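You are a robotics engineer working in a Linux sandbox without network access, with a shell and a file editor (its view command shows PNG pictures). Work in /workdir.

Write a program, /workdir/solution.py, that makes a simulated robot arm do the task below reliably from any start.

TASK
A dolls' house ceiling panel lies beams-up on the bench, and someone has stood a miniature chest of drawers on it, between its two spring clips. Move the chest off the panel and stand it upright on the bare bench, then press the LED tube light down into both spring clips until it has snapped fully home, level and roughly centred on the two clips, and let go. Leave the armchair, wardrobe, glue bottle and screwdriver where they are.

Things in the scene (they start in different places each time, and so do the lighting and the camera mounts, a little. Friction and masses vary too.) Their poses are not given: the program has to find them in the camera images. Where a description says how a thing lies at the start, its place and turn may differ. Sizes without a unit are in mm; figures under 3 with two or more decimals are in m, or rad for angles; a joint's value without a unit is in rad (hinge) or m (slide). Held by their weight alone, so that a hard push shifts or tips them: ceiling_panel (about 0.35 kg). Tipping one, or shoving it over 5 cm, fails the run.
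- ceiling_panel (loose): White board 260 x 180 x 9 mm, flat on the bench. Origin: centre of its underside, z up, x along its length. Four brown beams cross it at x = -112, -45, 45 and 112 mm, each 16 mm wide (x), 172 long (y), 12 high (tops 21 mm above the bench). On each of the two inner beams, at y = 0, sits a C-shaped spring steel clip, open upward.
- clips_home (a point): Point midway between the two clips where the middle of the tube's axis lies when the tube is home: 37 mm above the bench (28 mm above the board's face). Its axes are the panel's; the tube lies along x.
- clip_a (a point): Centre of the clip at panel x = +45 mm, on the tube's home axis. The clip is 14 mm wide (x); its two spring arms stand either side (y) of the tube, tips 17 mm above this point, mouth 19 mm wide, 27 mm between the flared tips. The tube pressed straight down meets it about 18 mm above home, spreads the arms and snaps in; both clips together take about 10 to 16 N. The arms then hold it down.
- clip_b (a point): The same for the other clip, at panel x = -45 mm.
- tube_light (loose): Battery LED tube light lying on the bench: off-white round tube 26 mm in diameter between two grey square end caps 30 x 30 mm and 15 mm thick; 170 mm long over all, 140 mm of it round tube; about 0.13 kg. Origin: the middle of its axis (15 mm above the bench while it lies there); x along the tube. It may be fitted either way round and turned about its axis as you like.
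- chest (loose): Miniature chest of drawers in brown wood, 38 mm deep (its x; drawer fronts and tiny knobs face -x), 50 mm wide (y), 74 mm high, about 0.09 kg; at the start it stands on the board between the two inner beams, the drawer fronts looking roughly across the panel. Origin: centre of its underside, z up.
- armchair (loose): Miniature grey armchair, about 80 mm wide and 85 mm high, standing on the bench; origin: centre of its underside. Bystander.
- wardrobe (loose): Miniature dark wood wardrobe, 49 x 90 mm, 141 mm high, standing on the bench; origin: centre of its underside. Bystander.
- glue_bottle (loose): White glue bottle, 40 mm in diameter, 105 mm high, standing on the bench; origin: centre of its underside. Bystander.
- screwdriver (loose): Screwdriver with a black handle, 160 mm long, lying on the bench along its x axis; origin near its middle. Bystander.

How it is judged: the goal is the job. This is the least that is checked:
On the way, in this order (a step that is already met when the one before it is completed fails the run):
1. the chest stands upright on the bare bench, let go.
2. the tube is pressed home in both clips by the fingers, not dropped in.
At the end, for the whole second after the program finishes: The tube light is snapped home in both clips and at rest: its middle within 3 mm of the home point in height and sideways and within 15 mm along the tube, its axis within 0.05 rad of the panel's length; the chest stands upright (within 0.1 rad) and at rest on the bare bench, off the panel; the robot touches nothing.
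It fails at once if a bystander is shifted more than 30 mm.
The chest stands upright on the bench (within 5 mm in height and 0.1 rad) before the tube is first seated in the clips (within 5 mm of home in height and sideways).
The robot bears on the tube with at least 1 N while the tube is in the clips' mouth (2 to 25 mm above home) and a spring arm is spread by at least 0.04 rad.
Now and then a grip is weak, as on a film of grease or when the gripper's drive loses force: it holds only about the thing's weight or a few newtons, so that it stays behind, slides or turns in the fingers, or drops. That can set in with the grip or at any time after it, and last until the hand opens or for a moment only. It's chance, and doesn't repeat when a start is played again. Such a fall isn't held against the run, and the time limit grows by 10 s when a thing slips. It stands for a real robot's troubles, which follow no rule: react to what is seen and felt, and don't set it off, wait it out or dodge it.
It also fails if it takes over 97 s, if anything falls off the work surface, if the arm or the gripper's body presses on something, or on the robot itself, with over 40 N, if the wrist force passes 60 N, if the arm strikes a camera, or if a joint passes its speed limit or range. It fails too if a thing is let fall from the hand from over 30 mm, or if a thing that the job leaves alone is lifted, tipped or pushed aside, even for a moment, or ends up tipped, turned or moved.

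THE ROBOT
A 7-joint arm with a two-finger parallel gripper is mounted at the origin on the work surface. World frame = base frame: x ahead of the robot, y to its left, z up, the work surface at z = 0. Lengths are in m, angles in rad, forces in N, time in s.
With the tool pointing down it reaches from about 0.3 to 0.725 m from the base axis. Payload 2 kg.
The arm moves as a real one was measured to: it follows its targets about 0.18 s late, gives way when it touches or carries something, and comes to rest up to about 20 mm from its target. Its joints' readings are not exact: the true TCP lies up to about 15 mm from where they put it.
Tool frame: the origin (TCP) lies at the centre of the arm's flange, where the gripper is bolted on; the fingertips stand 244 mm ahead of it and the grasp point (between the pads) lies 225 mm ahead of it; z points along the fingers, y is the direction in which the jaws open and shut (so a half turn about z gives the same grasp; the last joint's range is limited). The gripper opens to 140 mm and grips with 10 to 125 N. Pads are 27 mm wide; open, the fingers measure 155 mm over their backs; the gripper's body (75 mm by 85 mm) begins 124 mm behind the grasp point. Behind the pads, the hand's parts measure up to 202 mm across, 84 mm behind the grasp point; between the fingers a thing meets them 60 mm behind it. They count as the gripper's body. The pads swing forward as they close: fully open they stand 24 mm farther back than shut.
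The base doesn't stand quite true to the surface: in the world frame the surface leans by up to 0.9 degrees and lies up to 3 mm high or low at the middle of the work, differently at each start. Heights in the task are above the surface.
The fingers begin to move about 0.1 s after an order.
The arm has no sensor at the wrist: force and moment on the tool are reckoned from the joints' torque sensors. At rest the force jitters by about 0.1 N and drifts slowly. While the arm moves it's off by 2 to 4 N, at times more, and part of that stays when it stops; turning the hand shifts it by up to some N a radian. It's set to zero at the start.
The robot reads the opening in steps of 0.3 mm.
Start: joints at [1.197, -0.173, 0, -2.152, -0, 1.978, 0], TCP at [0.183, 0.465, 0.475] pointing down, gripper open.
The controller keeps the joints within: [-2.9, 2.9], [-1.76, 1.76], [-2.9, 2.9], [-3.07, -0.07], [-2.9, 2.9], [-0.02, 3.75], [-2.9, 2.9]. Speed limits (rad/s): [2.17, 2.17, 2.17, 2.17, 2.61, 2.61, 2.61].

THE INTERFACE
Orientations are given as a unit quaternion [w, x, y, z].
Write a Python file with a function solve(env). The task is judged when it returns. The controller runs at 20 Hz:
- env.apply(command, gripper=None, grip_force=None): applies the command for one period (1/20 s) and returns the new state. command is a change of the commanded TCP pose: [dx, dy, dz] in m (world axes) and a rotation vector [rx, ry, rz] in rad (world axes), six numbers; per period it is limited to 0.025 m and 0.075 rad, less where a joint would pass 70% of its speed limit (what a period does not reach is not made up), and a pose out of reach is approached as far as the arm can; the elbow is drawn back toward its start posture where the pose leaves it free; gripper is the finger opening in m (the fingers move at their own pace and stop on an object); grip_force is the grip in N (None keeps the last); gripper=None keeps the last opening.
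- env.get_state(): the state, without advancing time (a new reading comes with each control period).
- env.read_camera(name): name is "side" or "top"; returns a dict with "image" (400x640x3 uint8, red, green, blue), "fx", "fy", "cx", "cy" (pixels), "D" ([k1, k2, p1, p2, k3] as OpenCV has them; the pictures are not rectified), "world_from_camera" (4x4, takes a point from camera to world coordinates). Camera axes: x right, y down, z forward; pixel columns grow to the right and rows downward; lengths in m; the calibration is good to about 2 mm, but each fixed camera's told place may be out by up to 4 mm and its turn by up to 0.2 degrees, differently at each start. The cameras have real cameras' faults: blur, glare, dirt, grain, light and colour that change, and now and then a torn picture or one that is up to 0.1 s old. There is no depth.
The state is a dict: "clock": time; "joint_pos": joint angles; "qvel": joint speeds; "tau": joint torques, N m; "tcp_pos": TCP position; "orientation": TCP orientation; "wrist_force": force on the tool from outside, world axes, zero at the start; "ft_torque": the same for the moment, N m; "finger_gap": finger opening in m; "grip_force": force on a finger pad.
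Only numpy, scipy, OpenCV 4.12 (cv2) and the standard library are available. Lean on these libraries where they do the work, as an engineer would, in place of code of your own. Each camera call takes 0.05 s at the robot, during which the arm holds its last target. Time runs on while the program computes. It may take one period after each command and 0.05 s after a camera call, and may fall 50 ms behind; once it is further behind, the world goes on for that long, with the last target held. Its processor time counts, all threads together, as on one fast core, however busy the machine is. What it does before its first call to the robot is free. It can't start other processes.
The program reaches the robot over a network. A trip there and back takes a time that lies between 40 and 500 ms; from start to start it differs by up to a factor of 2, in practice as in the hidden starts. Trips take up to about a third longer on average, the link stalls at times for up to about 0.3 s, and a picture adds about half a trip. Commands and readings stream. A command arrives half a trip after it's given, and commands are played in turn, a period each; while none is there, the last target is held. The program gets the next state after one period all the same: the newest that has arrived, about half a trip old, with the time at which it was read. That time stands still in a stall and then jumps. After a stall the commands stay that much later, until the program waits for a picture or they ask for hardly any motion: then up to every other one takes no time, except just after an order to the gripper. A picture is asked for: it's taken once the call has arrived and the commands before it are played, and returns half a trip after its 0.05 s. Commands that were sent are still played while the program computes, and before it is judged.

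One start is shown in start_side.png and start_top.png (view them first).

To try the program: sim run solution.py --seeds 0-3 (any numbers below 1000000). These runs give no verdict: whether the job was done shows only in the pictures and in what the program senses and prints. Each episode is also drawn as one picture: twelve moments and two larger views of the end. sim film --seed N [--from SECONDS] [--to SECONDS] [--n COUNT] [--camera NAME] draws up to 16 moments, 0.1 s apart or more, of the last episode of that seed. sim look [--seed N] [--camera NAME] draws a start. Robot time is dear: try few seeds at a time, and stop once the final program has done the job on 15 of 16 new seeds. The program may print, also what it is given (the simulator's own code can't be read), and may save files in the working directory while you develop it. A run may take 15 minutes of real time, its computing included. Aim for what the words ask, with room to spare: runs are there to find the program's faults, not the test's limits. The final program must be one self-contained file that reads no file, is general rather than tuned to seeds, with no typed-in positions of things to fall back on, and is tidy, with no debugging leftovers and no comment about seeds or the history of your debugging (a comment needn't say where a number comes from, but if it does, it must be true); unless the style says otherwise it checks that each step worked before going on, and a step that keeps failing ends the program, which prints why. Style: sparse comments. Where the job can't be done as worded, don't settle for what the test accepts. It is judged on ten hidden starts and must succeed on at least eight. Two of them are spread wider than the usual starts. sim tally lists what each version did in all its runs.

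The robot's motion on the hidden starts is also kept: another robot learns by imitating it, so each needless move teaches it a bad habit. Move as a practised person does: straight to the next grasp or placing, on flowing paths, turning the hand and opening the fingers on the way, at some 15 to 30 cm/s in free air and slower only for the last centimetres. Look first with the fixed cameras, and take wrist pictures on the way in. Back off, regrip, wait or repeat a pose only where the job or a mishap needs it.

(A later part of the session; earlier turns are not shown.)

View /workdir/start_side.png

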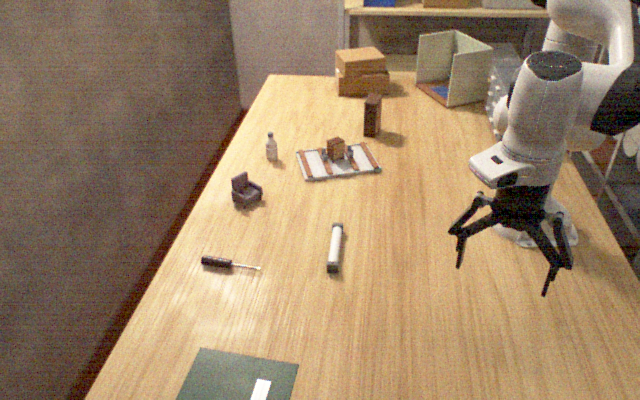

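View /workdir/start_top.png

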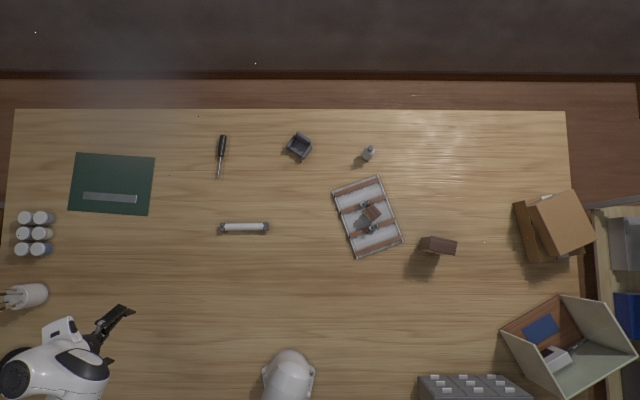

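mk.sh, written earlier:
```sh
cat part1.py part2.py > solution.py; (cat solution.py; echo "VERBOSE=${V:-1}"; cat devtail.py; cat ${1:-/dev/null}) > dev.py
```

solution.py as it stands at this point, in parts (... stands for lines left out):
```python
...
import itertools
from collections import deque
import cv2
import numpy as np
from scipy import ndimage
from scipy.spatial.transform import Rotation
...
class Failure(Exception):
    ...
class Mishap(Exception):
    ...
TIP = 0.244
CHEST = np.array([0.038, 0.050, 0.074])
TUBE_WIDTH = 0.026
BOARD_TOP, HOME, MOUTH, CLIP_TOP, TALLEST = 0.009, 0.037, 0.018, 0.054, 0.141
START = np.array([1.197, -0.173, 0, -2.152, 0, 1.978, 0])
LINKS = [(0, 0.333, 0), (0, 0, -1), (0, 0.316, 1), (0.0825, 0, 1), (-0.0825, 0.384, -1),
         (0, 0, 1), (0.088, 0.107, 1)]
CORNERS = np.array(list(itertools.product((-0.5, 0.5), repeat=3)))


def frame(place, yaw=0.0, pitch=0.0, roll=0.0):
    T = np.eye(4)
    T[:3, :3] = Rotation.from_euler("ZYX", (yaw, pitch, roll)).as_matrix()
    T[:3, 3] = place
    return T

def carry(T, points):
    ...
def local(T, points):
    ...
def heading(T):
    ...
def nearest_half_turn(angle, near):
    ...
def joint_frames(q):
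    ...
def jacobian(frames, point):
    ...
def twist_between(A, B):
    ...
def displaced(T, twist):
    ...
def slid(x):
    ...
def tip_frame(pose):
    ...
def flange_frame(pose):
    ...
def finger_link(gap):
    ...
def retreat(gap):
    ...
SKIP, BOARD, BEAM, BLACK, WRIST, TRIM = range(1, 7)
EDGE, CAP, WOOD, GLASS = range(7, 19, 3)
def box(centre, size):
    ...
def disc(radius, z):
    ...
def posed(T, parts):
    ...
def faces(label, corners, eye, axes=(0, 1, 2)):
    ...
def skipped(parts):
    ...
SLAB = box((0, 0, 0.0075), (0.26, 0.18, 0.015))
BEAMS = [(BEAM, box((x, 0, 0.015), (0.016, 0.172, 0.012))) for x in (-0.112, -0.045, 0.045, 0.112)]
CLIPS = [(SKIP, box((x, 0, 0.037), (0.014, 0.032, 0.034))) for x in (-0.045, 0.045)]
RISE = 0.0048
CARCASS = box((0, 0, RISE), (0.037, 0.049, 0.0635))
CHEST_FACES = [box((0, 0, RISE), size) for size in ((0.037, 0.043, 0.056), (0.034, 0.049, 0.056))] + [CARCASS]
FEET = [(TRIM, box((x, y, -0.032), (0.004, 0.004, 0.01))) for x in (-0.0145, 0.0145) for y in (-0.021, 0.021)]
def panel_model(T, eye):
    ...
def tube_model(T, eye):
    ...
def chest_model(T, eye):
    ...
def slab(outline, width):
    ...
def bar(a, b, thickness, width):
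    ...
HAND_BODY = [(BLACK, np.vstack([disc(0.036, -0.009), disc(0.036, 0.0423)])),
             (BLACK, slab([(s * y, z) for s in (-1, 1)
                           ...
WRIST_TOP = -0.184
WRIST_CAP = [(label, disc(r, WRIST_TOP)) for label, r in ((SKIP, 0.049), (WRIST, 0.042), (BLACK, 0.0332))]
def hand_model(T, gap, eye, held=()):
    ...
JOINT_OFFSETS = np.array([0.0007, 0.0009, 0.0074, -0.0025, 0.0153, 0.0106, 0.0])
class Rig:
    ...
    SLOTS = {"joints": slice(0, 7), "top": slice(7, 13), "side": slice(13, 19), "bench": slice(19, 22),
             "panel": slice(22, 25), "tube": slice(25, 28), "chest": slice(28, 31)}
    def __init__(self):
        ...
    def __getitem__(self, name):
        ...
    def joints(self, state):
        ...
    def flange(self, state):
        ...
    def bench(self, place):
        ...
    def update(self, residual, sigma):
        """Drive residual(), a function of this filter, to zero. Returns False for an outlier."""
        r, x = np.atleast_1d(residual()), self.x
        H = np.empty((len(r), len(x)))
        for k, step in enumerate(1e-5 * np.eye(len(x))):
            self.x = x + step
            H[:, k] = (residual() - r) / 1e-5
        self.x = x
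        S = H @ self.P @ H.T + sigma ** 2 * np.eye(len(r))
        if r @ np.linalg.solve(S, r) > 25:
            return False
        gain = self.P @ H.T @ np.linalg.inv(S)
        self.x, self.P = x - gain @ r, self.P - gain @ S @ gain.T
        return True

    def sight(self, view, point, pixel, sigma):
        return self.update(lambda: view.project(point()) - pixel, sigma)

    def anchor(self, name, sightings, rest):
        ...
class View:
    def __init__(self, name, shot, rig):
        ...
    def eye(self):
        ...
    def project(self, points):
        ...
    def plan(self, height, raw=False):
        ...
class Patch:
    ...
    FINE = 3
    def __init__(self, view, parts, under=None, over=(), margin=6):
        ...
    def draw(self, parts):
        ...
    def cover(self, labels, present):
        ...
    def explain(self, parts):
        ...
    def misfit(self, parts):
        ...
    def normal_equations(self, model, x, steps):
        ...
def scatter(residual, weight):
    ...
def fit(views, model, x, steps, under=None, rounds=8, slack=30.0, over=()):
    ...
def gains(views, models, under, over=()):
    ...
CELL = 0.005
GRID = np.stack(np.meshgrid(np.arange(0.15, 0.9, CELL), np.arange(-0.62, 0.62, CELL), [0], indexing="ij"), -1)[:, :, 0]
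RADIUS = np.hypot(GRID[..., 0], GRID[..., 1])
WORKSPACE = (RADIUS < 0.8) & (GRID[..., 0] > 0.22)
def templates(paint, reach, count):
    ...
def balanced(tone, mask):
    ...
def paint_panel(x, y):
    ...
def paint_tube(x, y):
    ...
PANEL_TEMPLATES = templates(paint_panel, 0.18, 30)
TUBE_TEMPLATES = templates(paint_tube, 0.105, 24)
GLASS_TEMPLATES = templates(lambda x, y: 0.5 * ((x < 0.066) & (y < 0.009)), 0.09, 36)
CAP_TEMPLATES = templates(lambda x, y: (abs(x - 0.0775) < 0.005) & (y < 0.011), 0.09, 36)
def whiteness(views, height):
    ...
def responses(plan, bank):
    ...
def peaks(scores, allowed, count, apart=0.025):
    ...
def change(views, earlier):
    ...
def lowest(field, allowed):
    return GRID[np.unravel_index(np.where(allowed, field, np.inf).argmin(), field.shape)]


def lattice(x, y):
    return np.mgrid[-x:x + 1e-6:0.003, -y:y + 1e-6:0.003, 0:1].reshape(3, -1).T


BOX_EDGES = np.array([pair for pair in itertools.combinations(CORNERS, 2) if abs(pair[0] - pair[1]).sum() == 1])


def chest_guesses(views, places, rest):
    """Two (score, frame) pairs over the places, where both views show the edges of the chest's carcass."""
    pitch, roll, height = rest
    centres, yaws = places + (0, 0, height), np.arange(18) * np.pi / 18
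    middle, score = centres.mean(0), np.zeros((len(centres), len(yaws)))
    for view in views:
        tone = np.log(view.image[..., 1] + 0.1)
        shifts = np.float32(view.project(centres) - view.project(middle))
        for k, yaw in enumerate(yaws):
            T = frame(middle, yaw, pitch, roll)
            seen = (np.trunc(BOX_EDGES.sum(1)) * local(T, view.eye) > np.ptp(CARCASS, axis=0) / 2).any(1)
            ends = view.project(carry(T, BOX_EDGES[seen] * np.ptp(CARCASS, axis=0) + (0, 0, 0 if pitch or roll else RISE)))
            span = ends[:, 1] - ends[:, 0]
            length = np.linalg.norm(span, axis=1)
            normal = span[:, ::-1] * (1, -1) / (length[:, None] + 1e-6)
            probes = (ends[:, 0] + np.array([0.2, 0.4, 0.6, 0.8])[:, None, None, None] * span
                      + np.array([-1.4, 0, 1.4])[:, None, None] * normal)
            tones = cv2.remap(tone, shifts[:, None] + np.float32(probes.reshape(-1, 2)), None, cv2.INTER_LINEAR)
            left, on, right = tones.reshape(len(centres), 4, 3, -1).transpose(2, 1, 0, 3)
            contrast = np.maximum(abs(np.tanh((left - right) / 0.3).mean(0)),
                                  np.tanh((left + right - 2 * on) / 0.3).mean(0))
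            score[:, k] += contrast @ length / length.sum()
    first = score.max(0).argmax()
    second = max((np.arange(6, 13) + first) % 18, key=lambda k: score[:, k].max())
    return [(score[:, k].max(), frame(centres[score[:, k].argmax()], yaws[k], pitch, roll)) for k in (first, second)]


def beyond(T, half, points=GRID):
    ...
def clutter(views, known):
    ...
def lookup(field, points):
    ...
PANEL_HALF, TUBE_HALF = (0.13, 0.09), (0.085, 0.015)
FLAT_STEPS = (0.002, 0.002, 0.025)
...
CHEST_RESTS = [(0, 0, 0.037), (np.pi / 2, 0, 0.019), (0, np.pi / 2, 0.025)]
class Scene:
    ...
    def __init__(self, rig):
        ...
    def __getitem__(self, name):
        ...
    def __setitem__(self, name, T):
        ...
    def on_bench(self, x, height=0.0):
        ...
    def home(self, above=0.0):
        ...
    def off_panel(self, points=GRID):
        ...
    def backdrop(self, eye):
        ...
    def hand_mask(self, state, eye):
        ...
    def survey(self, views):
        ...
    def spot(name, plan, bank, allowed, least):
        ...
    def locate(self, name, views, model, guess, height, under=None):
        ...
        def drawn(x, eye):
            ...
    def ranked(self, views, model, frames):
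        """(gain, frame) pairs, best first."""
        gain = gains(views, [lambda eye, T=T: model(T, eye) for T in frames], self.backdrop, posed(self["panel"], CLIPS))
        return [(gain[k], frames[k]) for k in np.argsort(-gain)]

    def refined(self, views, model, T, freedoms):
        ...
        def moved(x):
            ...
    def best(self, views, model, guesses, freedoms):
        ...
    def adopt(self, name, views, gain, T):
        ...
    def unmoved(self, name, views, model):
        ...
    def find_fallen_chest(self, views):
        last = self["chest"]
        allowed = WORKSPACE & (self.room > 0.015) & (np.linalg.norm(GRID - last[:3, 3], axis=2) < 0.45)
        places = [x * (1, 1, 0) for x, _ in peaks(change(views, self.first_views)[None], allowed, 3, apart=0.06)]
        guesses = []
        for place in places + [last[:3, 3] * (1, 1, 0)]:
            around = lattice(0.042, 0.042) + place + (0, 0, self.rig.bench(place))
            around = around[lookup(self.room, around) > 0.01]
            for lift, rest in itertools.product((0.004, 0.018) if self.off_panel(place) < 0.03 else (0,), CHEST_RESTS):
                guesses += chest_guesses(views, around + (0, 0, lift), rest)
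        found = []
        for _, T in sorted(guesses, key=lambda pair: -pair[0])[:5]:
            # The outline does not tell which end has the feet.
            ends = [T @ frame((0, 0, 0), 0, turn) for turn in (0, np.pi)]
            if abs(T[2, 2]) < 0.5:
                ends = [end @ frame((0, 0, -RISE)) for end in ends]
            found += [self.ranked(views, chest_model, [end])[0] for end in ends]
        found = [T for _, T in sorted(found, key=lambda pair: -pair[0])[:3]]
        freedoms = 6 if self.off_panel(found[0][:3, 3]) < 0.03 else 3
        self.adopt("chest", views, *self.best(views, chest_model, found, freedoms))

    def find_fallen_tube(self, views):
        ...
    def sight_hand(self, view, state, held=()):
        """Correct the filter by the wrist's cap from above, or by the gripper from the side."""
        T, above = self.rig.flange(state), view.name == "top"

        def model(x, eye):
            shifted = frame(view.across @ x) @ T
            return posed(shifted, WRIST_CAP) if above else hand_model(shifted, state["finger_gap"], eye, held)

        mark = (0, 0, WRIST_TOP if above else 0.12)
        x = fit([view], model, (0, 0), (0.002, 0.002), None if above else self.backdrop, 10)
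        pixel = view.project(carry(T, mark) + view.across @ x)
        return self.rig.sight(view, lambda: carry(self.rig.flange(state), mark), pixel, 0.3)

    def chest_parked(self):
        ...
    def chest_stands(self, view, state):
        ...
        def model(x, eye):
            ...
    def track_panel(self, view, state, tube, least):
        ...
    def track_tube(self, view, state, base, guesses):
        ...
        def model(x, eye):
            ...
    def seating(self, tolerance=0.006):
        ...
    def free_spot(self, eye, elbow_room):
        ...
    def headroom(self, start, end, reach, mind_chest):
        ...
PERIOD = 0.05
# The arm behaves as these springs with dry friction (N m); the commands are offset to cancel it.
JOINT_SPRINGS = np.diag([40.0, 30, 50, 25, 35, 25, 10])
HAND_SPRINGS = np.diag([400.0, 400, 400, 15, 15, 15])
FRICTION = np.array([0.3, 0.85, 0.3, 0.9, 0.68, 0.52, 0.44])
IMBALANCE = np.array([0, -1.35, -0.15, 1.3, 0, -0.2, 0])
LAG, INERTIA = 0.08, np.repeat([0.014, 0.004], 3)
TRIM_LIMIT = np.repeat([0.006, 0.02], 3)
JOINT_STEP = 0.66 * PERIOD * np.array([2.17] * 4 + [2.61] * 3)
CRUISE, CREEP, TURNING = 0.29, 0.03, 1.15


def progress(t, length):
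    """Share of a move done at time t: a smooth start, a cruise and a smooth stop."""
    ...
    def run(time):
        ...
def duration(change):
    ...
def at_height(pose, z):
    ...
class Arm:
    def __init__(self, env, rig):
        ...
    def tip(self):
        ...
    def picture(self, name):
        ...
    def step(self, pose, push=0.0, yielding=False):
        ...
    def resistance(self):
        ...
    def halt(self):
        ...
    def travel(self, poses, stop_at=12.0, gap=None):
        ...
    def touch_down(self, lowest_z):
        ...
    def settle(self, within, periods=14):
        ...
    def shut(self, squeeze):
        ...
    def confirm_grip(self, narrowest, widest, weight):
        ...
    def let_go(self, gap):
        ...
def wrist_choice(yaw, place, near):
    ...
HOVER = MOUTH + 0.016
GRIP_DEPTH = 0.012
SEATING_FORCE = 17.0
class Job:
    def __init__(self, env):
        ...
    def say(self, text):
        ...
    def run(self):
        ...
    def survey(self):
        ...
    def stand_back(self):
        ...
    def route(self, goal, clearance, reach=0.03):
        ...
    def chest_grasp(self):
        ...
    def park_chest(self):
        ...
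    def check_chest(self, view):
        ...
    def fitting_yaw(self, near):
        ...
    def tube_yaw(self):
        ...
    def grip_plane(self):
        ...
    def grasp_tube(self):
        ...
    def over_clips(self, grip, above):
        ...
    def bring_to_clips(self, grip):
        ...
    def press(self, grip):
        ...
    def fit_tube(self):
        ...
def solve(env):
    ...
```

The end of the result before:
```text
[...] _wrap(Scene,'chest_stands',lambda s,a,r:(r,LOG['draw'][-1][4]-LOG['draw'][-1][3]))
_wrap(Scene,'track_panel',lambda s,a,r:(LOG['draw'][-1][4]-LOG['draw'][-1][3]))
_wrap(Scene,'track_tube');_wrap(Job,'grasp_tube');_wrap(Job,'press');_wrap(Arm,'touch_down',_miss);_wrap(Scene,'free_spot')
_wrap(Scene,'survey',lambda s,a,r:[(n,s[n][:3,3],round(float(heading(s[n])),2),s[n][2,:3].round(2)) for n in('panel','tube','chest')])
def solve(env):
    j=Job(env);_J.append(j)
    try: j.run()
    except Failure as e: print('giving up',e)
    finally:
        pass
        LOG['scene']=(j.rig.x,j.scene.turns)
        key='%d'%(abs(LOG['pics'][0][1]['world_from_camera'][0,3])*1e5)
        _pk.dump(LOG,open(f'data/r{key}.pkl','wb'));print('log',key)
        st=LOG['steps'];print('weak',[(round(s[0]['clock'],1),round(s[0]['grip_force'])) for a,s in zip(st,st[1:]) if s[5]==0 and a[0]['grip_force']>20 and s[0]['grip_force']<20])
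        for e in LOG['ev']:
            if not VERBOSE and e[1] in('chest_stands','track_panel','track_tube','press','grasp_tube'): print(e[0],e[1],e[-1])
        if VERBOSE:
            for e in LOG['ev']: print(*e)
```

```bash
cd /workdir && sed -n 253,408p part2.py; cat h.py h2.py; awk 'length>120{print FILENAME":"FNR": "length}' solution.py; python3 -m pyflakes solution.py 2>&1 | head
```

View /workdir/pics/film_32_20.png

```text


def progress(t, length):
    """Share of a move done at time t: a smooth start, a cruise and a smooth stop."""
    ramp = min(0.6, length / 2)

    def run(time):
        u = np.clip(time / ramp, 0, 1)
        return ramp * u ** 3 * (1 - u / 2) + max(time - ramp, 0)

    return (run(t) - run(t - length + ramp)) / (length - ramp)


def duration(change):
    distance, angle = np.linalg.norm(change[:3]), np.linalg.norm(change[3:])
    cruise = max(distance / CRUISE, angle / TURNING)
    return max(cruise + min(cruise, 0.6), 2.5 * np.sqrt(distance), 1.2 * np.sqrt(angle), 0.2)


def at_height(pose, z):
    return np.r_[pose[:2], z, pose[3:]]


class Arm:
    def __init__(self, env, rig):
        self.env, self.rig, self.state = env, rig, env.get_state()
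        self.command = joint_frames(START)[-1]
        self.pose = np.r_[self.tip()[:3, 3], heading(self.tip()), 0]
        self.trail, self.forces = deque([], 9), deque([0.0] * 20, 20)
        self.speed, self.trim = np.zeros(6), np.zeros(6)
        self.gap, self.squeeze, self.held, self.weight = 0.14, 30.0, None, 0.0
        self.halt()

    def tip(self):
        return self.rig.flange(self.state) @ frame((0, 0, TIP))

    def picture(self, name):
        view = View(name, self.env.read_camera(name), self.rig)
        self.state = self.env.get_state()
        return view

    def step(self, pose, push=0.0, yielding=False):
        """One period toward a pose. A yielding hand does not fight what holds it off that pose."""
        frames = joint_frames(self.rig.joints(self.state))
        actual, goal = frames[-1], flange_frame(pose)
        speed = twist_between(self.trail[-1], goal) / PERIOD
        acceleration = np.clip((speed - self.speed) / PERIOD, -TRIM_LIMIT * 200, TRIM_LIMIT * 200)
        self.trail.append(goal)
        # The arm runs late, so only what lies outside the span of its recent goals counts as error.
        early, late = twist_between(actual, self.trail[0]), twist_between(actual, self.trail[-3])
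        error = np.median([early, late, np.zeros(6)], 0) * (not yielding)
        if abs(early - late).max() < 0.003:
            self.trim = np.clip(self.trim + 0.08 * error, -TRIM_LIMIT, TRIM_LIMIT)
        else:
            self.trim *= 0.98
        J = jacobian(frames, actual[:3, 3])
        inverse = np.linalg.pinv(J)
        urge = 0.4 * speed + error - (0, 0, 0.002 * push, 0, 0, 0)
        torque = (IMBALANCE + FRICTION * np.tanh(inverse @ urge / 0.003)
                  + jacobian(frames, carry(actual, (0, 0, TIP)))[2] * (self.weight - push))
        offset = J @ (np.linalg.solve(JOINT_SPRINGS + J.T @ HAND_SPRINGS @ J, torque) - self.rig["joints"])
        move = twist_between(self.command, displaced(goal, offset + LAG * speed + INERTIA * acceleration + self.trim))
        move /= max(1, np.linalg.norm(move[:3]) / 0.024, np.linalg.norm(move[3:]) / 0.073,
                    abs(inverse @ move / JOINT_STEP).max())
        self.command, self.pose, self.speed = displaced(self.command, move), np.array(pose), speed
        self.state = self.env.apply(move, gripper=self.gap, grip_force=self.squeeze)
        self.forces.append(self.state["wrist_force"][2])
        if self.held and self.state["finger_gap"] < self.held - 0.009:
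            raise Mishap("the thing slipped out of the fingers")

    def resistance(self):
        forces = list(self.forces)
        return np.mean(forces[-2:]) - np.median(forces[:-5])

    def halt(self):
        """Make the height the hand has reached its target."""
        self.pose[2], self.speed = self.tip()[2, 3], np.zeros(6)
        self.trail.extend([flange_frame(self.pose)] * 9)

    def travel(self, poses, stop_at=12.0, gap=None):
        """Flow through the poses, setting the fingers on the way; the last descent stops on contact."""
        start = last = self.pose.copy()
        plan, end, length = [], 0.0, 0.0
        for pose in poses:
            before, length = length, duration(pose - last)
            begin = end - min(0.5 * before, 0.5 * length, 0.4)
            plan.append((pose - last, begin, length))
            last, end = pose, begin + length
        for t in np.arange(PERIOD, end + PERIOD, PERIOD):
            if gap and t > 0.6:
                self.gap = gap
            self.step(start + sum(change * progress(t - begin, length) for change, begin, length in plan))
            if self.speed[2] < -0.002 and self.pose[2] < last[2] + 0.04 and self.resistance() > stop_at:
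                self.halt()
                return

    def touch_down(self, lowest_z):
        """Creep down until what is held rests on something."""
        heights = deque([np.inf] * 3, 3)
        while self.pose[2] > lowest_z:
            self.step(at_height(self.pose, self.pose[2] - CREEP * PERIOD))
            heights.append(self.tip()[2, 3])
            if self.resistance() > 2.5 and heights[0] - heights[-1] < 0.0015:
                break
        self.halt()

    def settle(self, within, periods=14):
        for _ in range(periods):
            miss = twist_between(self.tip(), tip_frame(self.pose))
            if np.linalg.norm(miss[:3]) < within and np.linalg.norm(miss[3:]) < 12 * within:
                return
            if self.resistance() > 6:
                self.halt()
                return
            self.step(self.pose)

    def shut(self, squeeze):
        self.gap, self.squeeze = 0.0, squeeze
        self.step(self.pose)

    def confirm_grip(self, narrowest, widest, weight):
        """Wait for the fingers to stop; grip once more if they rest on the thing without force."""
        for retry in (True, False):
            gaps = deque([1.0] * 8, 8)
            for _ in range(30):
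                gaps.append(self.state["finger_gap"])
                firm = self.state["grip_force"] > 0.7 * self.squeeze
                if gaps[-1] < widest and gaps[-2 if firm else 0] - gaps[-1] < 0.001:
                    break
                self.step(self.pose, yielding=True)
            if not narrowest < gaps[-1] < widest:
                raise Mishap(f"the fingers closed to {gaps[-1] * 1000:.0f} mm, which is not the thing's width")
            if firm:
                self.held, self.weight = gaps[-1], weight
                return
            if retry:
                self.let_go(gaps[-1] + 0.02)
                self.shut(self.squeeze)
        raise Mishap("the grip has no force")

    def let_go(self, gap):
        clear = min(self.state["finger_gap"] + 0.008, gap - 0.002)
        self.gap, self.held, self.weight = gap, None, 0.0
        for _ in range(30):
            self.step(self.pose, yielding=True)
            if self.state["finger_gap"] > clear:
                return
        raise Failure("the fingers do not open")


def wrist_choice(yaw, place, near):
    """The yaw, up to half turns, that is nearest another and within the last joint's range."""
    options = nearest_half_turn(yaw, near) + np.pi * np.array([0, -1, 1])
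    options = options[abs(options - np.arctan2(place[1], place[0])) < 2.3]
    return options[abs(options - near).argmin()]


_step2=Arm.step
_D={'n':0,'done':False,'t':0}
def _s2(self,pose,push=0.,yielding=False):
    j=_J[0]
    if not _D['done'] and j.in_hand==WHAT:
        _D['t']+=1
        if COND(j,_D['t']): _D['n']=7;_D['done']=True;print('HARNESS drop',self.tip()[:3,3])
    g=self.gap
    if _D['n']>0: _D['n']-=1;self.gap=self.held+.012
    try:_step2(self,pose,push,yielding)
    finally:self.gap=g
Arm.step=_s2
WHAT='chest';COND=lambda j,t:t>=12+int(j.rig['panel'][0]*1e3)%14

_step2=Arm.step
_D={'n':0,'done':False,'t':0}
def _s2(self,pose,push=0.,yielding=False):
    j=_J[0]
    if not _D['done'] and j.in_hand==WHAT:
        _D['t']+=1
        if COND(j,_D['t']): _D['n']=7;_D['done']=True;print('HARNESS drop',self.tip()[:3,3])
    g=self.gap
    if _D['n']>0: _D['n']-=1;self.gap=self.held+.012
    try:_step2(self,pose,push,yielding)
    finally:self.gap=g
Arm.step=_s2
WHAT='tube'
def COND(j,t):
    k=int(round(j.rig['panel'][0],2)*100);d=np.linalg.norm(j.arm.tip()[:2,3]-j.rig['panel'][:2])
    if k in(61,): return d<.10
    if k in(49,): return j.arm.resistance()>6 and d<.01
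    if k in(47,): return d<.2
    return d<.05
solution.py:488: 123
solution.py:615: 121
```

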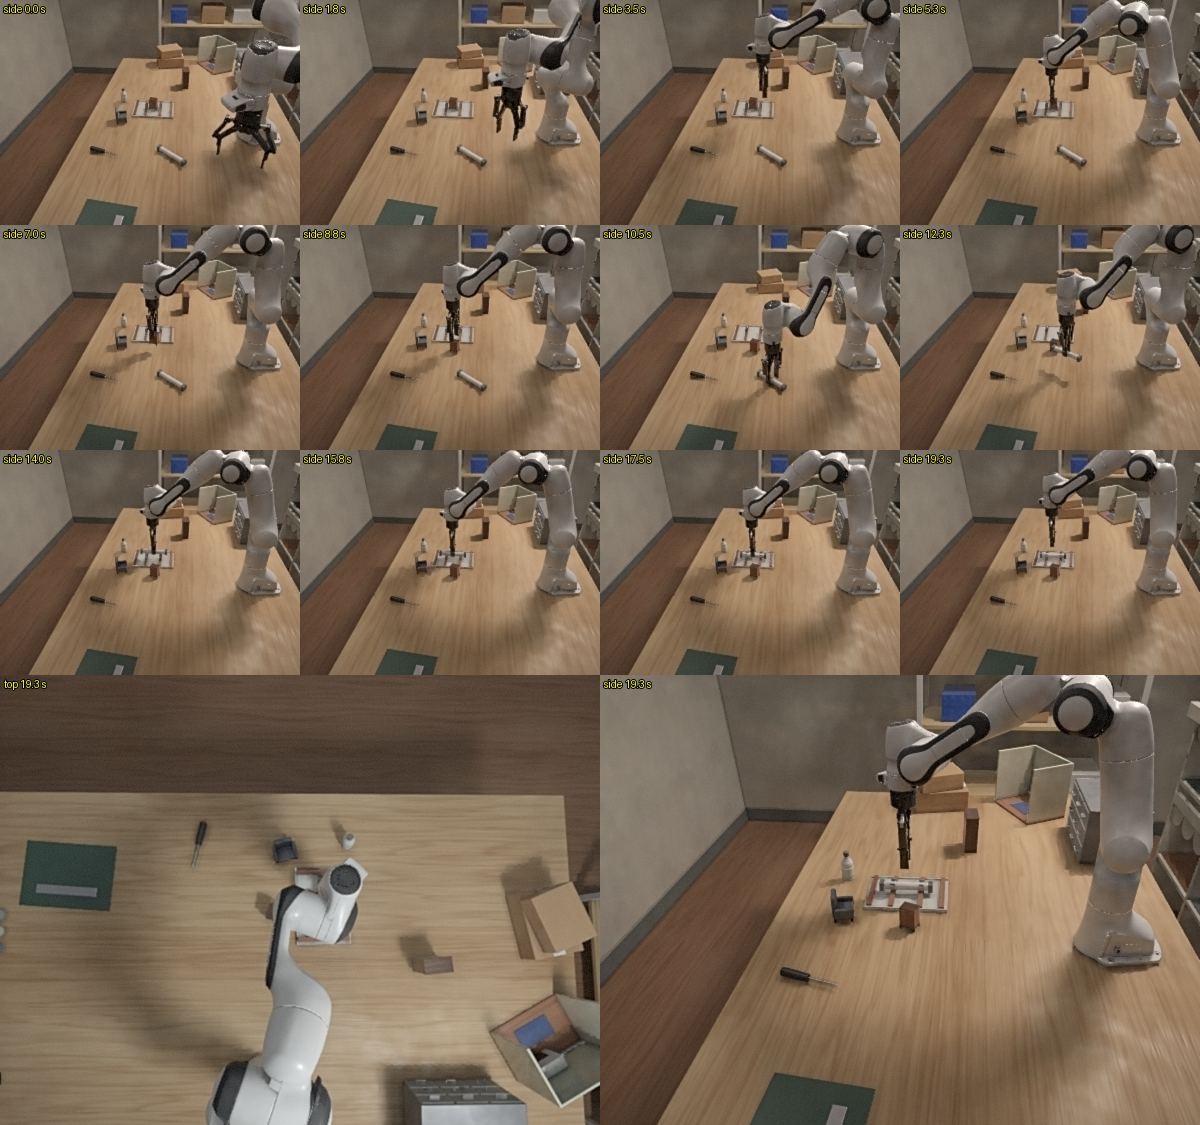

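```bash
cd /workdir && sim tally | tail -60; ls -t data | head -8; python3 - <<'E'
import pickle,glob,os,numpy as np
for f in sorted(glob.glob('data/r*.pkl'),key=os.path.getmtime)[-22:]:
    L=pickle.load(open(f,'rb'));F=np.array([s[0]['wrist_force'] for s in L['steps']]);n=np.linalg.norm(F,axis=1);i=n.argmax()
    print(f,round(L['steps'][i][0]['clock'],1),n[max(i-3,0):i+4].round(1))
E
```

```text
version 1, probe.py: 1 runs, on seeds 0; peak wrist force 0 N, highest fall 0 mm, largest shift of a thing to be left alone 0 mm
version 2, probe.py: 11 runs, on seeds 1-11; peak wrist force 0 N, highest fall 0 mm, largest shift of a thing to be left alone 0 mm
version 3, tour.py: 2 runs, on seeds 1-2; peak wrist force 2 N, highest fall 0 mm, largest shift of a thing to be left alone 0 mm
version 4, dev.py: 2 runs, on seeds 1-2; peak wrist force 30 N, highest fall 0 mm, largest shift of a thing to be left alone 0 mm
version 5, dev.py: 2 runs, on seeds 3-4; peak wrist force 22 N, highest fall 0 mm, largest shift of a thing to be left alone 0 mm
version 6, dev.py: 3 runs, on seeds 5-7; peak wrist force 30 N, highest fall 57 mm, largest shift of a thing to be left alone 0 mm
version 7, dev.py: 3 runs, on seeds 5,7-8; peak wrist force 23 N, highest fall 40 mm, largest shift of a thing to be left alone 0 mm
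version 8, dev.py: 4 runs, on seeds 9-12; peak wrist force 27 N, highest fall 71 mm, largest shift of a thing to be left alone 0 mm
version 9, dev.py: 4 runs, on seeds 20-23; peak wrist force 23 N, highest fall 0 mm, largest shift of a thing to be left alone 0 mm
The program as it stands hasn't run.
r42652.pkl
r45789.pkl
r42243.pkl
r42140.pkl
r40666.pkl
r41359.pkl
r43059.pkl
r45838.pkl
data/r42585.pkl 15.9 [19.8 20.5 21.4 22.4 15.9  8.8  4. ]
data/r41393.pkl 14.4 [ 10.3   8.6   3.4 113.   13.6  13.8  14. ]
data/r42137.pkl 14.0 [11.   8.4  6.5 62.  13.9 13.7 14. ]
data/r40962.pkl 15.9 [16.8 18.4 19.9 21.  11.9  4.6  3.8]
data/r46025.pkl 33.7 [28.6 29.1 29.7 30.3 18.3 10.   5.1]
data/r44644.pkl 15.5 [ 2.2  2.8  2.  23.   7.2  6.5  6.3]
data/r41735.pkl 30.6 [17.2 18.8 20.3 22.2 14.6  9.2  3.7]
data/r39539.pkl 40.4 [18.  19.  20.2 22.3 14.8  8.   3.6]
data/r45838.pkl 6.9 [ 0.9  1.5  1.1 37.2  6.5  7.3  9.9]
data/r43059.pkl 22.3 [ 5.9  3.6  4.2 34.   9.3  8.7  8.9]
data/r41359.pkl 25.1 [ 9.4  5.5  1.  94.6 13.6 13.8 13.7]
data/r40666.pkl 26.7 [ 5.6  3.4  1.  26.9 11.7 13.  13.7]
data/r42140.pkl 7.6 [ 2.8  1.6  1.  31.8  6.7  5.9  7.4]
data/r42243.pkl 14.7 [ 9.3  5.3  2.3 40.7 14.9 14.5 14.7]
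data/r45789.pkl 15.1 [19.4 21.  22.5 23.8 12.4  5.4  0.8]
data/r42652.pkl 15.9 [ 8.9  7.1  4.4 62.5 14.1 14.6 15.2]
```

```bash
cd /workdir && cp part1.py part1.bak && cp part2.py part2.bak && python3 - <<'E'
def sub(f,a,b):
    s=open(f).read(); assert s.count(a)==1,(a,s.count(a)); open(f,'w').write(s.replace(a,b))
p,q='part1.py','part2.py'
sub(p,'''BOX_EDGES = np.array([pair for pair in itertools.combinations(CORNERS, 2) if abs(pair[0] - pair[1]).sum() == 1])


''','')
sub(p,'''repeat=3)))
''','''repeat=3)))
BOX_EDGES = np.array([pair for pair in itertools.combinations(CORNERS, 2) if abs(pair[0] - pair[1]).sum() == 1])
''')
sub(p,'''    middle, score = centres.mean(0), np.zeros((len(centres), len(yaws)))
''','''    middle, score = centres.mean(0), np.zeros((len(centres), len(yaws)))
    size = np.ptp(CARCASS, axis=0)
''')
sub(p,"> np.ptp(CARCASS, axis=0) / 2)","> size / 2)")
sub(p,"BOX_EDGES[seen] * np.ptp(CARCASS, axis=0) +","BOX_EDGES[seen] * size +")
sub(p,'''"""Drive residual(), a function of this filter, to zero. Returns False for an outlier."""''','''"""Drive residual(), a function of this filter, toward zero, unless it is an outlier."""''')
sub(p,'''        if r @ np.linalg.solve(S, r) > 25:
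            return False
        gain = self.P @ H.T @ np.linalg.inv(S)
        self.x, self.P = x - gain @ r, self.P - gain @ S @ gain.T
        return True
''','''        if r @ np.linalg.solve(S, r) <= 25:
            gain = self.P @ H.T @ np.linalg.inv(S)
            self.x, self.P = x - gain @ r, self.P - gain @ S @ gain.T
''')
sub(p,"        return self.update(lambda: view.project","        self.update(lambda: view.project")
sub(q,"        return self.rig.sight(view, lambda: carry","        self.rig.sight(view, lambda: carry")
sub(q,'''        gain = gains(views, [lambda eye, T=T: model(T, eye) for T in frames], self.backdrop, posed(self["panel"], CLIPS))
''','''        models = [lambda eye, T=T: model(T, eye) for T in frames]
        gain = gains(views, models, self.backdrop, posed(self["panel"], CLIPS))
''')
sub(q,'''            around = around[lookup(self.room, around) > 0.01]
''','''            room = lookup(self.room, around)
            around = around[room >= min(0.01, room.max())]
''')
sub(q,"TRIM_LIMIT = np.repeat([0.006, 0.02], 3)","TRIM_LIMIT, ACCELERATION_LIMIT = np.repeat([0.006, 0.02], 3), np.repeat([1.2, 4.0], 3)")
sub(q,"-TRIM_LIMIT * 200, TRIM_LIMIT * 200","-ACCELERATION_LIMIT, ACCELERATION_LIMIT")
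sub(q,'''    options = nearest_half_turn(yaw, near) + np.pi * np.array([0, -1, 1])
    options = options[abs(options - np.arctan2(place[1], place[0])) < 2.3]
''','''    azimuth = np.arctan2(place[1], place[0])
    options = nearest_half_turn(yaw, azimuth) + np.pi * np.array([0, -1, 1])
    options = options[abs(options - azimuth) < 2.3]
''')
E
cat > h3.py <<'E'

_step2=Arm.step
_D={'on':False,'done':False}
_press=Job.press
def _pr(self,grip):
    _D['on']=not _D['done'];_D['done']=True
    try: return _press(self,grip)
    finally:_D['on']=False
Job.press=_pr
def _s2(self,pose,push=0.,yielding=False):
    g=self.gap
    if _D['on'] and self.held and (self.resistance()>1.5 or push>0 or _D.get('l')): self.gap=self.held+.002;_D['l']=1
    try:_step2(self,pose,push,yielding)
    finally:self.gap=g
Arm.step=_s2
E
V=0 sh mk.sh h3.py; awk 'length>120' solution.py; sim run dev.py --seeds 24-25
```

```text
seed 24: ran (17.27 s, 0.63 s of it while the program computed)
  peaks (forces smoothed over 0.04 s; joint_speed as a share of its limit): {'wrist_N': 22.27, 'joint_speed': 0.3}
  printed:
    15.9 s: the chest stands on the bench and the tube is home
    log 41660
    weak []
    9.32 chest_stands (True, array([ 0.0004,  0.0011, -0.024 ]))
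    9.52 grasp_tube [0.0008 0.0108 0.    ]
    12.28 track_panel [ 0.0007 -0.004  -0.0022]
    12.28 track_tube [ 0.0023  0.0109 -0.014 ]
    14.57 press True
    14.99 track_panel [-0.0006 -0.0006  0.0004]
    14.99 track_tube [-0.0004 -0.0036 -0.0098]
    14.99 chest_stands (True, array([ 0.0001,  0.0002, -0.004 ]))
seed 25: ran (17.85 s, 0.57 s of it while the program computed)
  peaks (forces smoothed over 0.04 s; joint_speed as a share of its limit): {'wrist_N': 23.37, 'joint_speed': 0.62}
  printed:
    16.4 s: the chest stands on the bench and the tube is home
    log 43168
    weak []
    9.87 chest_stands (True, array([ 0.0025,  0.0048, -0.0846]))
    10.06 grasp_tube [-0.001   0.0127  0.    ]
    12.84 track_panel [ 0.0005  0.0011 -0.0032]
    12.84 track_tube [-0.0027  0.0132  0.0132]
    15.1 press True
    15.55 track_panel [0.0002 0.0013 0.0068]
    15.55 track_tube [0.0027 0.0006 0.0112]
    15.55 chest_stands (None, array([0.0027, 0.0006, 0.0112]))
seed 24 drawn, picture: /workdir/pics/film_34_24.png
seed 25 drawn, picture: /workdir/pics/film_34_25.png
2 run
```

```bash
cd /workdir && python3 - <<'E'
import pickle,numpy as np
np.set_printoptions(suppress=True,precision=1,linewidth=200)
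for k in (41660,43168):
    L=pickle.load(open(f'data/r{k}.pkl','rb'))
    for s in L['steps']:
        st=s[0]
        if 12.9<st['clock']<15.3: print(round(st['clock'],2),(s[2][:3,3]*1e3),round(s[1][2]*1e3,1),'push',round(s[3],1),st['wrist_force'],round(st['finger_gap']*1e3,1),round(st['grip_force'],1))
    print()
E
```

```text
12.93 [ 481.5 -153.2   49.1] 36.5 push 0.0 [-2.   0.1  2.2] 22.3 60.3
12.98 [ 482.  -154.    46.1] 33.3 push 0.0 [-0.3  1.   0.4] 22.3 60.1
13.04 [ 482.2 -155.1   42.6] 30.6 push 0.0 [-0.6 -0.4  4.3] 22.3 60.6
13.09 [ 482.7 -155.4   41.3] 28.5 push 0.6 [-3.6  2.4  9.7] 22.3 61.0
13.13 [ 482.7 -155.2   41.1] 27.0 push 1.2 [-2.9  0.8  5.7] 24.3 29.3
13.18 [ 482.7 -154.9   41. ] 26.0 push 1.8 [-3.9  0.5  8.4] 24.6 23.6
13.23 [ 482.7 -154.9   41. ] 25.5 push 2.4 [-3.3  0.6  9.3] 24.6 23.5
13.28 [ 482.7 -155.    41. ] 25.3 push 3.0 [-2.9  0.6  9.6] 24.6 23.5
13.33 [ 482.7 -155.    41. ] 25.3 push 3.6 [-3.1  0.6 10.4] 24.6 23.6
13.38 [ 482.7 -155.    41. ] 25.3 push 4.2 [-3.1  0.6 11. ] 24.6 23.6
13.43 [ 482.6 -155.    40.9] 25.3 push 4.8 [-3.1  0.8 11.6] 24.6 23.6
13.49 [ 482.6 -155.    40.9] 25.3 push 5.4 [-3.2  0.8 11.7] 24.6 23.7
13.54 [ 482.7 -154.9   40.7] 25.3 push 6.0 [-3.2  0.8 11.5] 24.6 23.7
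13.58 [ 482.8 -154.9   40.5] 25.3 push 6.6 [-3.4  0.8 11.7] 24.6 23.8
13.63 [ 482.9 -154.9   40.1] 25.3 push 7.2 [-2.6  0.3 11.9] 24.6 23.8
13.68 [ 483.  -154.9   39.7] 25.3 push 7.8 [-1.8 -0.1 11.9] 24.6 23.8
13.74 [ 483.1 -154.8   39. ] 25.3 push 8.4 [-1.4  0.9 12. ] 24.6 23.8
13.78 [ 483.2 -154.8   38.5] 25.3 push 9.0 [-1.1  0.7 12.4] 24.6 23.7
13.84 [ 483.3 -154.8   37.4] 25.3 push 9.6 [-1.2 -0.4 13. ] 24.6 23.7
13.88 [ 483.3 -154.7   36.3] 25.3 push 10.2 [-1.7 -0.7 10.8] 24.6 23.6
13.94 [ 483.3 -154.6   34.3] 25.3 push 10.8 [0.5 1.4 8.7] 24.6 23.4
13.98 [ 483.  -154.5   32.3] 25.3 push 11.4 [1.1 0.2 5.5] 24.6 23.1
14.03 [ 482.1 -154.3   28.7] 25.3 push 12.9 [ 3.  -0.3  0.9] 24.6 22.7
14.09 [ 479.2 -153.5   22.6] 25.3 push 14.4 [-7.2  3.  45.7] 24.6 27.4
14.13 [ 479.4 -153.6   22.9] 25.3 push 15.9 [-2.1  2.  10.6] 24.6 23.5
14.18 [ 479.4 -153.6   22.8] 25.3 push 17.4 [-2.   1.1 14. ] 24.6 23.9
14.23 [ 479.3 -153.6   22.8] 25.3 push 18.9 [-1.7  1.1 13.9] 24.6 23.9
14.28 [ 479.3 -153.5   22.8] 25.3 push 20.4 [-1.3  1.2 14.7] 24.6 24.0
14.34 [ 479.2 -153.5   22.7] 25.3 push 21.9 [-0.8  1.3 15.6] 24.6 24.1
14.38 [ 479.1 -153.5   22.7] 25.3 push 23.4 [-0.7  1.3 16.7] 24.6 24.1
14.43 [ 479.1 -153.5   22.7] 25.3 push 24.9 [-0.5  1.7 18.1] 24.6 24.2
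14.48 [ 479.1 -153.5   22.6] 22.7 push 8.9 [-0.7  1.5 20.1] 24.6 24.4
14.54 [ 479.  -153.5   22.5] 22.7 push 3.6 [-1.1  1.4 21.8] 24.6 24.5
14.57 [ 479.  -153.4   22.5] 22.7 push 0.0 [-1.1  1.1 22.7] 24.6 24.6
14.64 [ 479.4 -153.6   22.9] 22.7 push 0.0 [-0.3  1.4 10.9] 24.6 23.7
14.68 [ 479.5 -153.6   23. ] 22.7 push 0.0 [-0.5  1.6  6.4] 24.6 23.3
14.74 [ 479.6 -153.6   23.2] 22.7 push 0.0 [-0.1  1.5  0.9] 24.6 22.9
14.78 [ 479.6 -153.6   23.1] 22.7 push 0.0 [-0.   2.2 -1.1] 28.5 0.0
14.83 [ 479.6 -153.4   23.1] 22.7 push 0.0 [1.2 1.6 0.6] 40.7 0.0
15.15 [ 480.  -152.2   23.1] 22.8 push 0.0 [1.4 2.4 0.2] 49.9 0.0
15.2 [ 480.  -152.2   23.1] 24.1 push 0.0 [1.7 2.2 0.5] 49.9 0.0
15.25 [ 480.  -152.3   23.1] 27.1 push 0.0 [1.6 2.5 0.3] 49.9 0.0

13.0 [556.7  16.3  58.3] 57.3 push 0.0 [-0.5  0.5 -0.6] 22.6 60.1
13.04 [556.7  16.3  58.3] 57.0 push 0.0 [-0.5  0.4 -0.6] 22.6 60.1
13.09 [556.7  16.3  58.3] 56.4 push 0.0 [-0.7  0.4 -0.8] 22.6 60.1
13.15 [556.7  16.3  58.3] 55.2 push 0.0 [-0.8  0.3 -1. ] 22.6 60.1
13.2 [556.7  16.3  58.3] 53.5 push 0.0 [-0.8  0.3 -0.7] 22.6 60.1
13.25 [556.7  16.3  58.1] 51.2 push 0.0 [-0.2  0.8 -0.3] 22.6 60.1
13.3 [556.7  16.2  57.4] 48.4 push 0.0 [-0.   0.5  0.9] 22.6 60.1
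13.35 [556.8  16.2  55.9] 45.1 push 0.0 [-1.6  0.6 -0.1] 22.6 60.1
13.4 [556.9  16.3  53.8] 41.5 push 0.0 [-1.7  0.4  0.5] 22.6 60.1
13.45 [557.   16.4  51. ] 37.9 push 0.0 [-1.4  1.4  0.4] 22.6 60.1
13.49 [557.   16.5  48.2] 34.3 push 0.0 [-0.5  0.5  1.1] 22.6 60.1
13.55 [557.   16.6  44.1] 31.2 push 0.0 [-1.6 -0.1  1.6] 22.6 60.2
13.58 [557.1  16.4  41.8] 28.5 push 0.0 [-1.8 -1.2  1.4] 22.6 60.2
13.65 [558.2  16.1  39.3] 26.3 push 0.6 [-3.9  0.6 11.7] 22.6 61.1
13.7 [558.3  16.2  39.3] 24.7 push 1.2 [-3.8  1.1  9.7] 22.6 60.8
13.75 [558.3  16.3  39.2] 23.7 push 1.8 [-3.9  1.1  9.9] 22.6 60.8
13.8 [558.4  16.3  39.1] 23.2 push 2.4 [-4.2  1.  10.2] 24.8 21.4
13.85 [558.4  16.3  39.1] 23.0 push 3.0 [-4.5  1.6 10.1] 24.8 20.4
13.9 [558.3  16.3  39. ] 23.0 push 3.6 [-5.   1.7 10.8] 24.8 20.4
13.95 [558.3  16.3  39. ] 23.0 push 4.2 [-5.   1.6 11.3] 24.8 20.4
14.0 [558.3  16.2  39. ] 23.0 push 4.8 [-5.   1.8 11.8] 24.8 20.5
14.05 [558.4  16.2  38.9] 23.0 push 5.4 [-5.   2.3 12. ] 24.8 20.5
14.1 [558.5  16.2  38.6] 23.0 push 6.0 [-3.8  2.  12.6] 24.8 20.5
14.15 [558.8  16.1  38.1] 23.0 push 6.6 [-3.1  1.9 11.2] 24.8 20.6
14.2 [559.1  16.1  37.4] 23.0 push 7.2 [-3.9  1.4 11.5] 24.8 20.6
14.25 [559.4  16.   36.5] 23.0 push 7.8 [-3.   1.9 11.6] 24.8 20.5
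14.29 [559.6  16.   35.5] 23.0 push 8.4 [-2.7  1.6 10.8] 24.8 20.4
14.35 [559.7  16.   33.7] 23.0 push 9.0 [-1.8  0.2 10.4] 24.8 20.3
14.4 [559.7  16.   31.5] 23.0 push 9.6 [-0.5  1.2  7.3] 24.8 20.1
14.45 [559.   16.   28.2] 23.0 push 10.2 [0.1 1.1 2.8] 24.8 19.6
14.5 [557.   16.   22.9] 23.0 push 11.7 [-1.2  1.5 -0.2] 24.8 19.4
14.55 [556.6  16.   20.9] 23.0 push 13.2 [-3.2  1.5  9.1] 24.8 20.3
14.6 [556.7  16.   20.9] 23.0 push 14.7 [-3.1  1.3 11.6] 24.8 20.6
14.65 [556.6  16.   20.9] 23.0 push 16.2 [-3.2  1.2 12.9] 24.8 20.7
14.7 [556.6  16.   20.9] 23.0 push 17.7 [-3.1  1.4 13.3] 24.8 20.8
14.75 [556.6  16.   20.8] 23.0 push 19.2 [-3.1  1.6 13.8] 24.8 20.8
14.79 [556.6  16.   20.8] 23.0 push 20.7 [-3.   1.7 15.1] 24.8 20.9
14.85 [556.5  16.   20.7] 23.0 push 22.2 [-2.8  1.7 17.1] 24.8 21.1
14.9 [556.5  16.   20.7] 23.0 push 23.7 [-2.9  2.  18.7] 24.8 21.2
14.95 [556.4  15.9  20.6] 23.0 push 25.2 [-3.4  1.8 20.2] 24.8 21.3
15.0 [556.4  15.9  20.6] 20.6 push 9.2 [-3.4  2.  21.6] 24.8 21.5
15.05 [556.3  15.9  20.5] 20.6 push 3.7 [-3.3  2.1 23. ] 24.8 21.6
15.1 [556.3  15.9  20.5] 20.6 push 0.0 [-3.2  2.1 24.5] 24.8 21.7
15.15 [556.4  15.9  20.5] 20.6 push 0.0 [-2.7  2.3 22.5] 24.8 21.6
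15.2 [556.7  15.9  20.9] 20.6 push 0.0 [-3.2  2.3 12.5] 24.8 20.7
15.25 [556.9  15.9  21.1] 20.6 push 0.0 [-2.4  2.5  5.9] 24.8 20.2
15.29 [556.9  15.9  21.2] 20.6 push 0.0 [-2.1  2.7  3.7] 24.8 20.0
```

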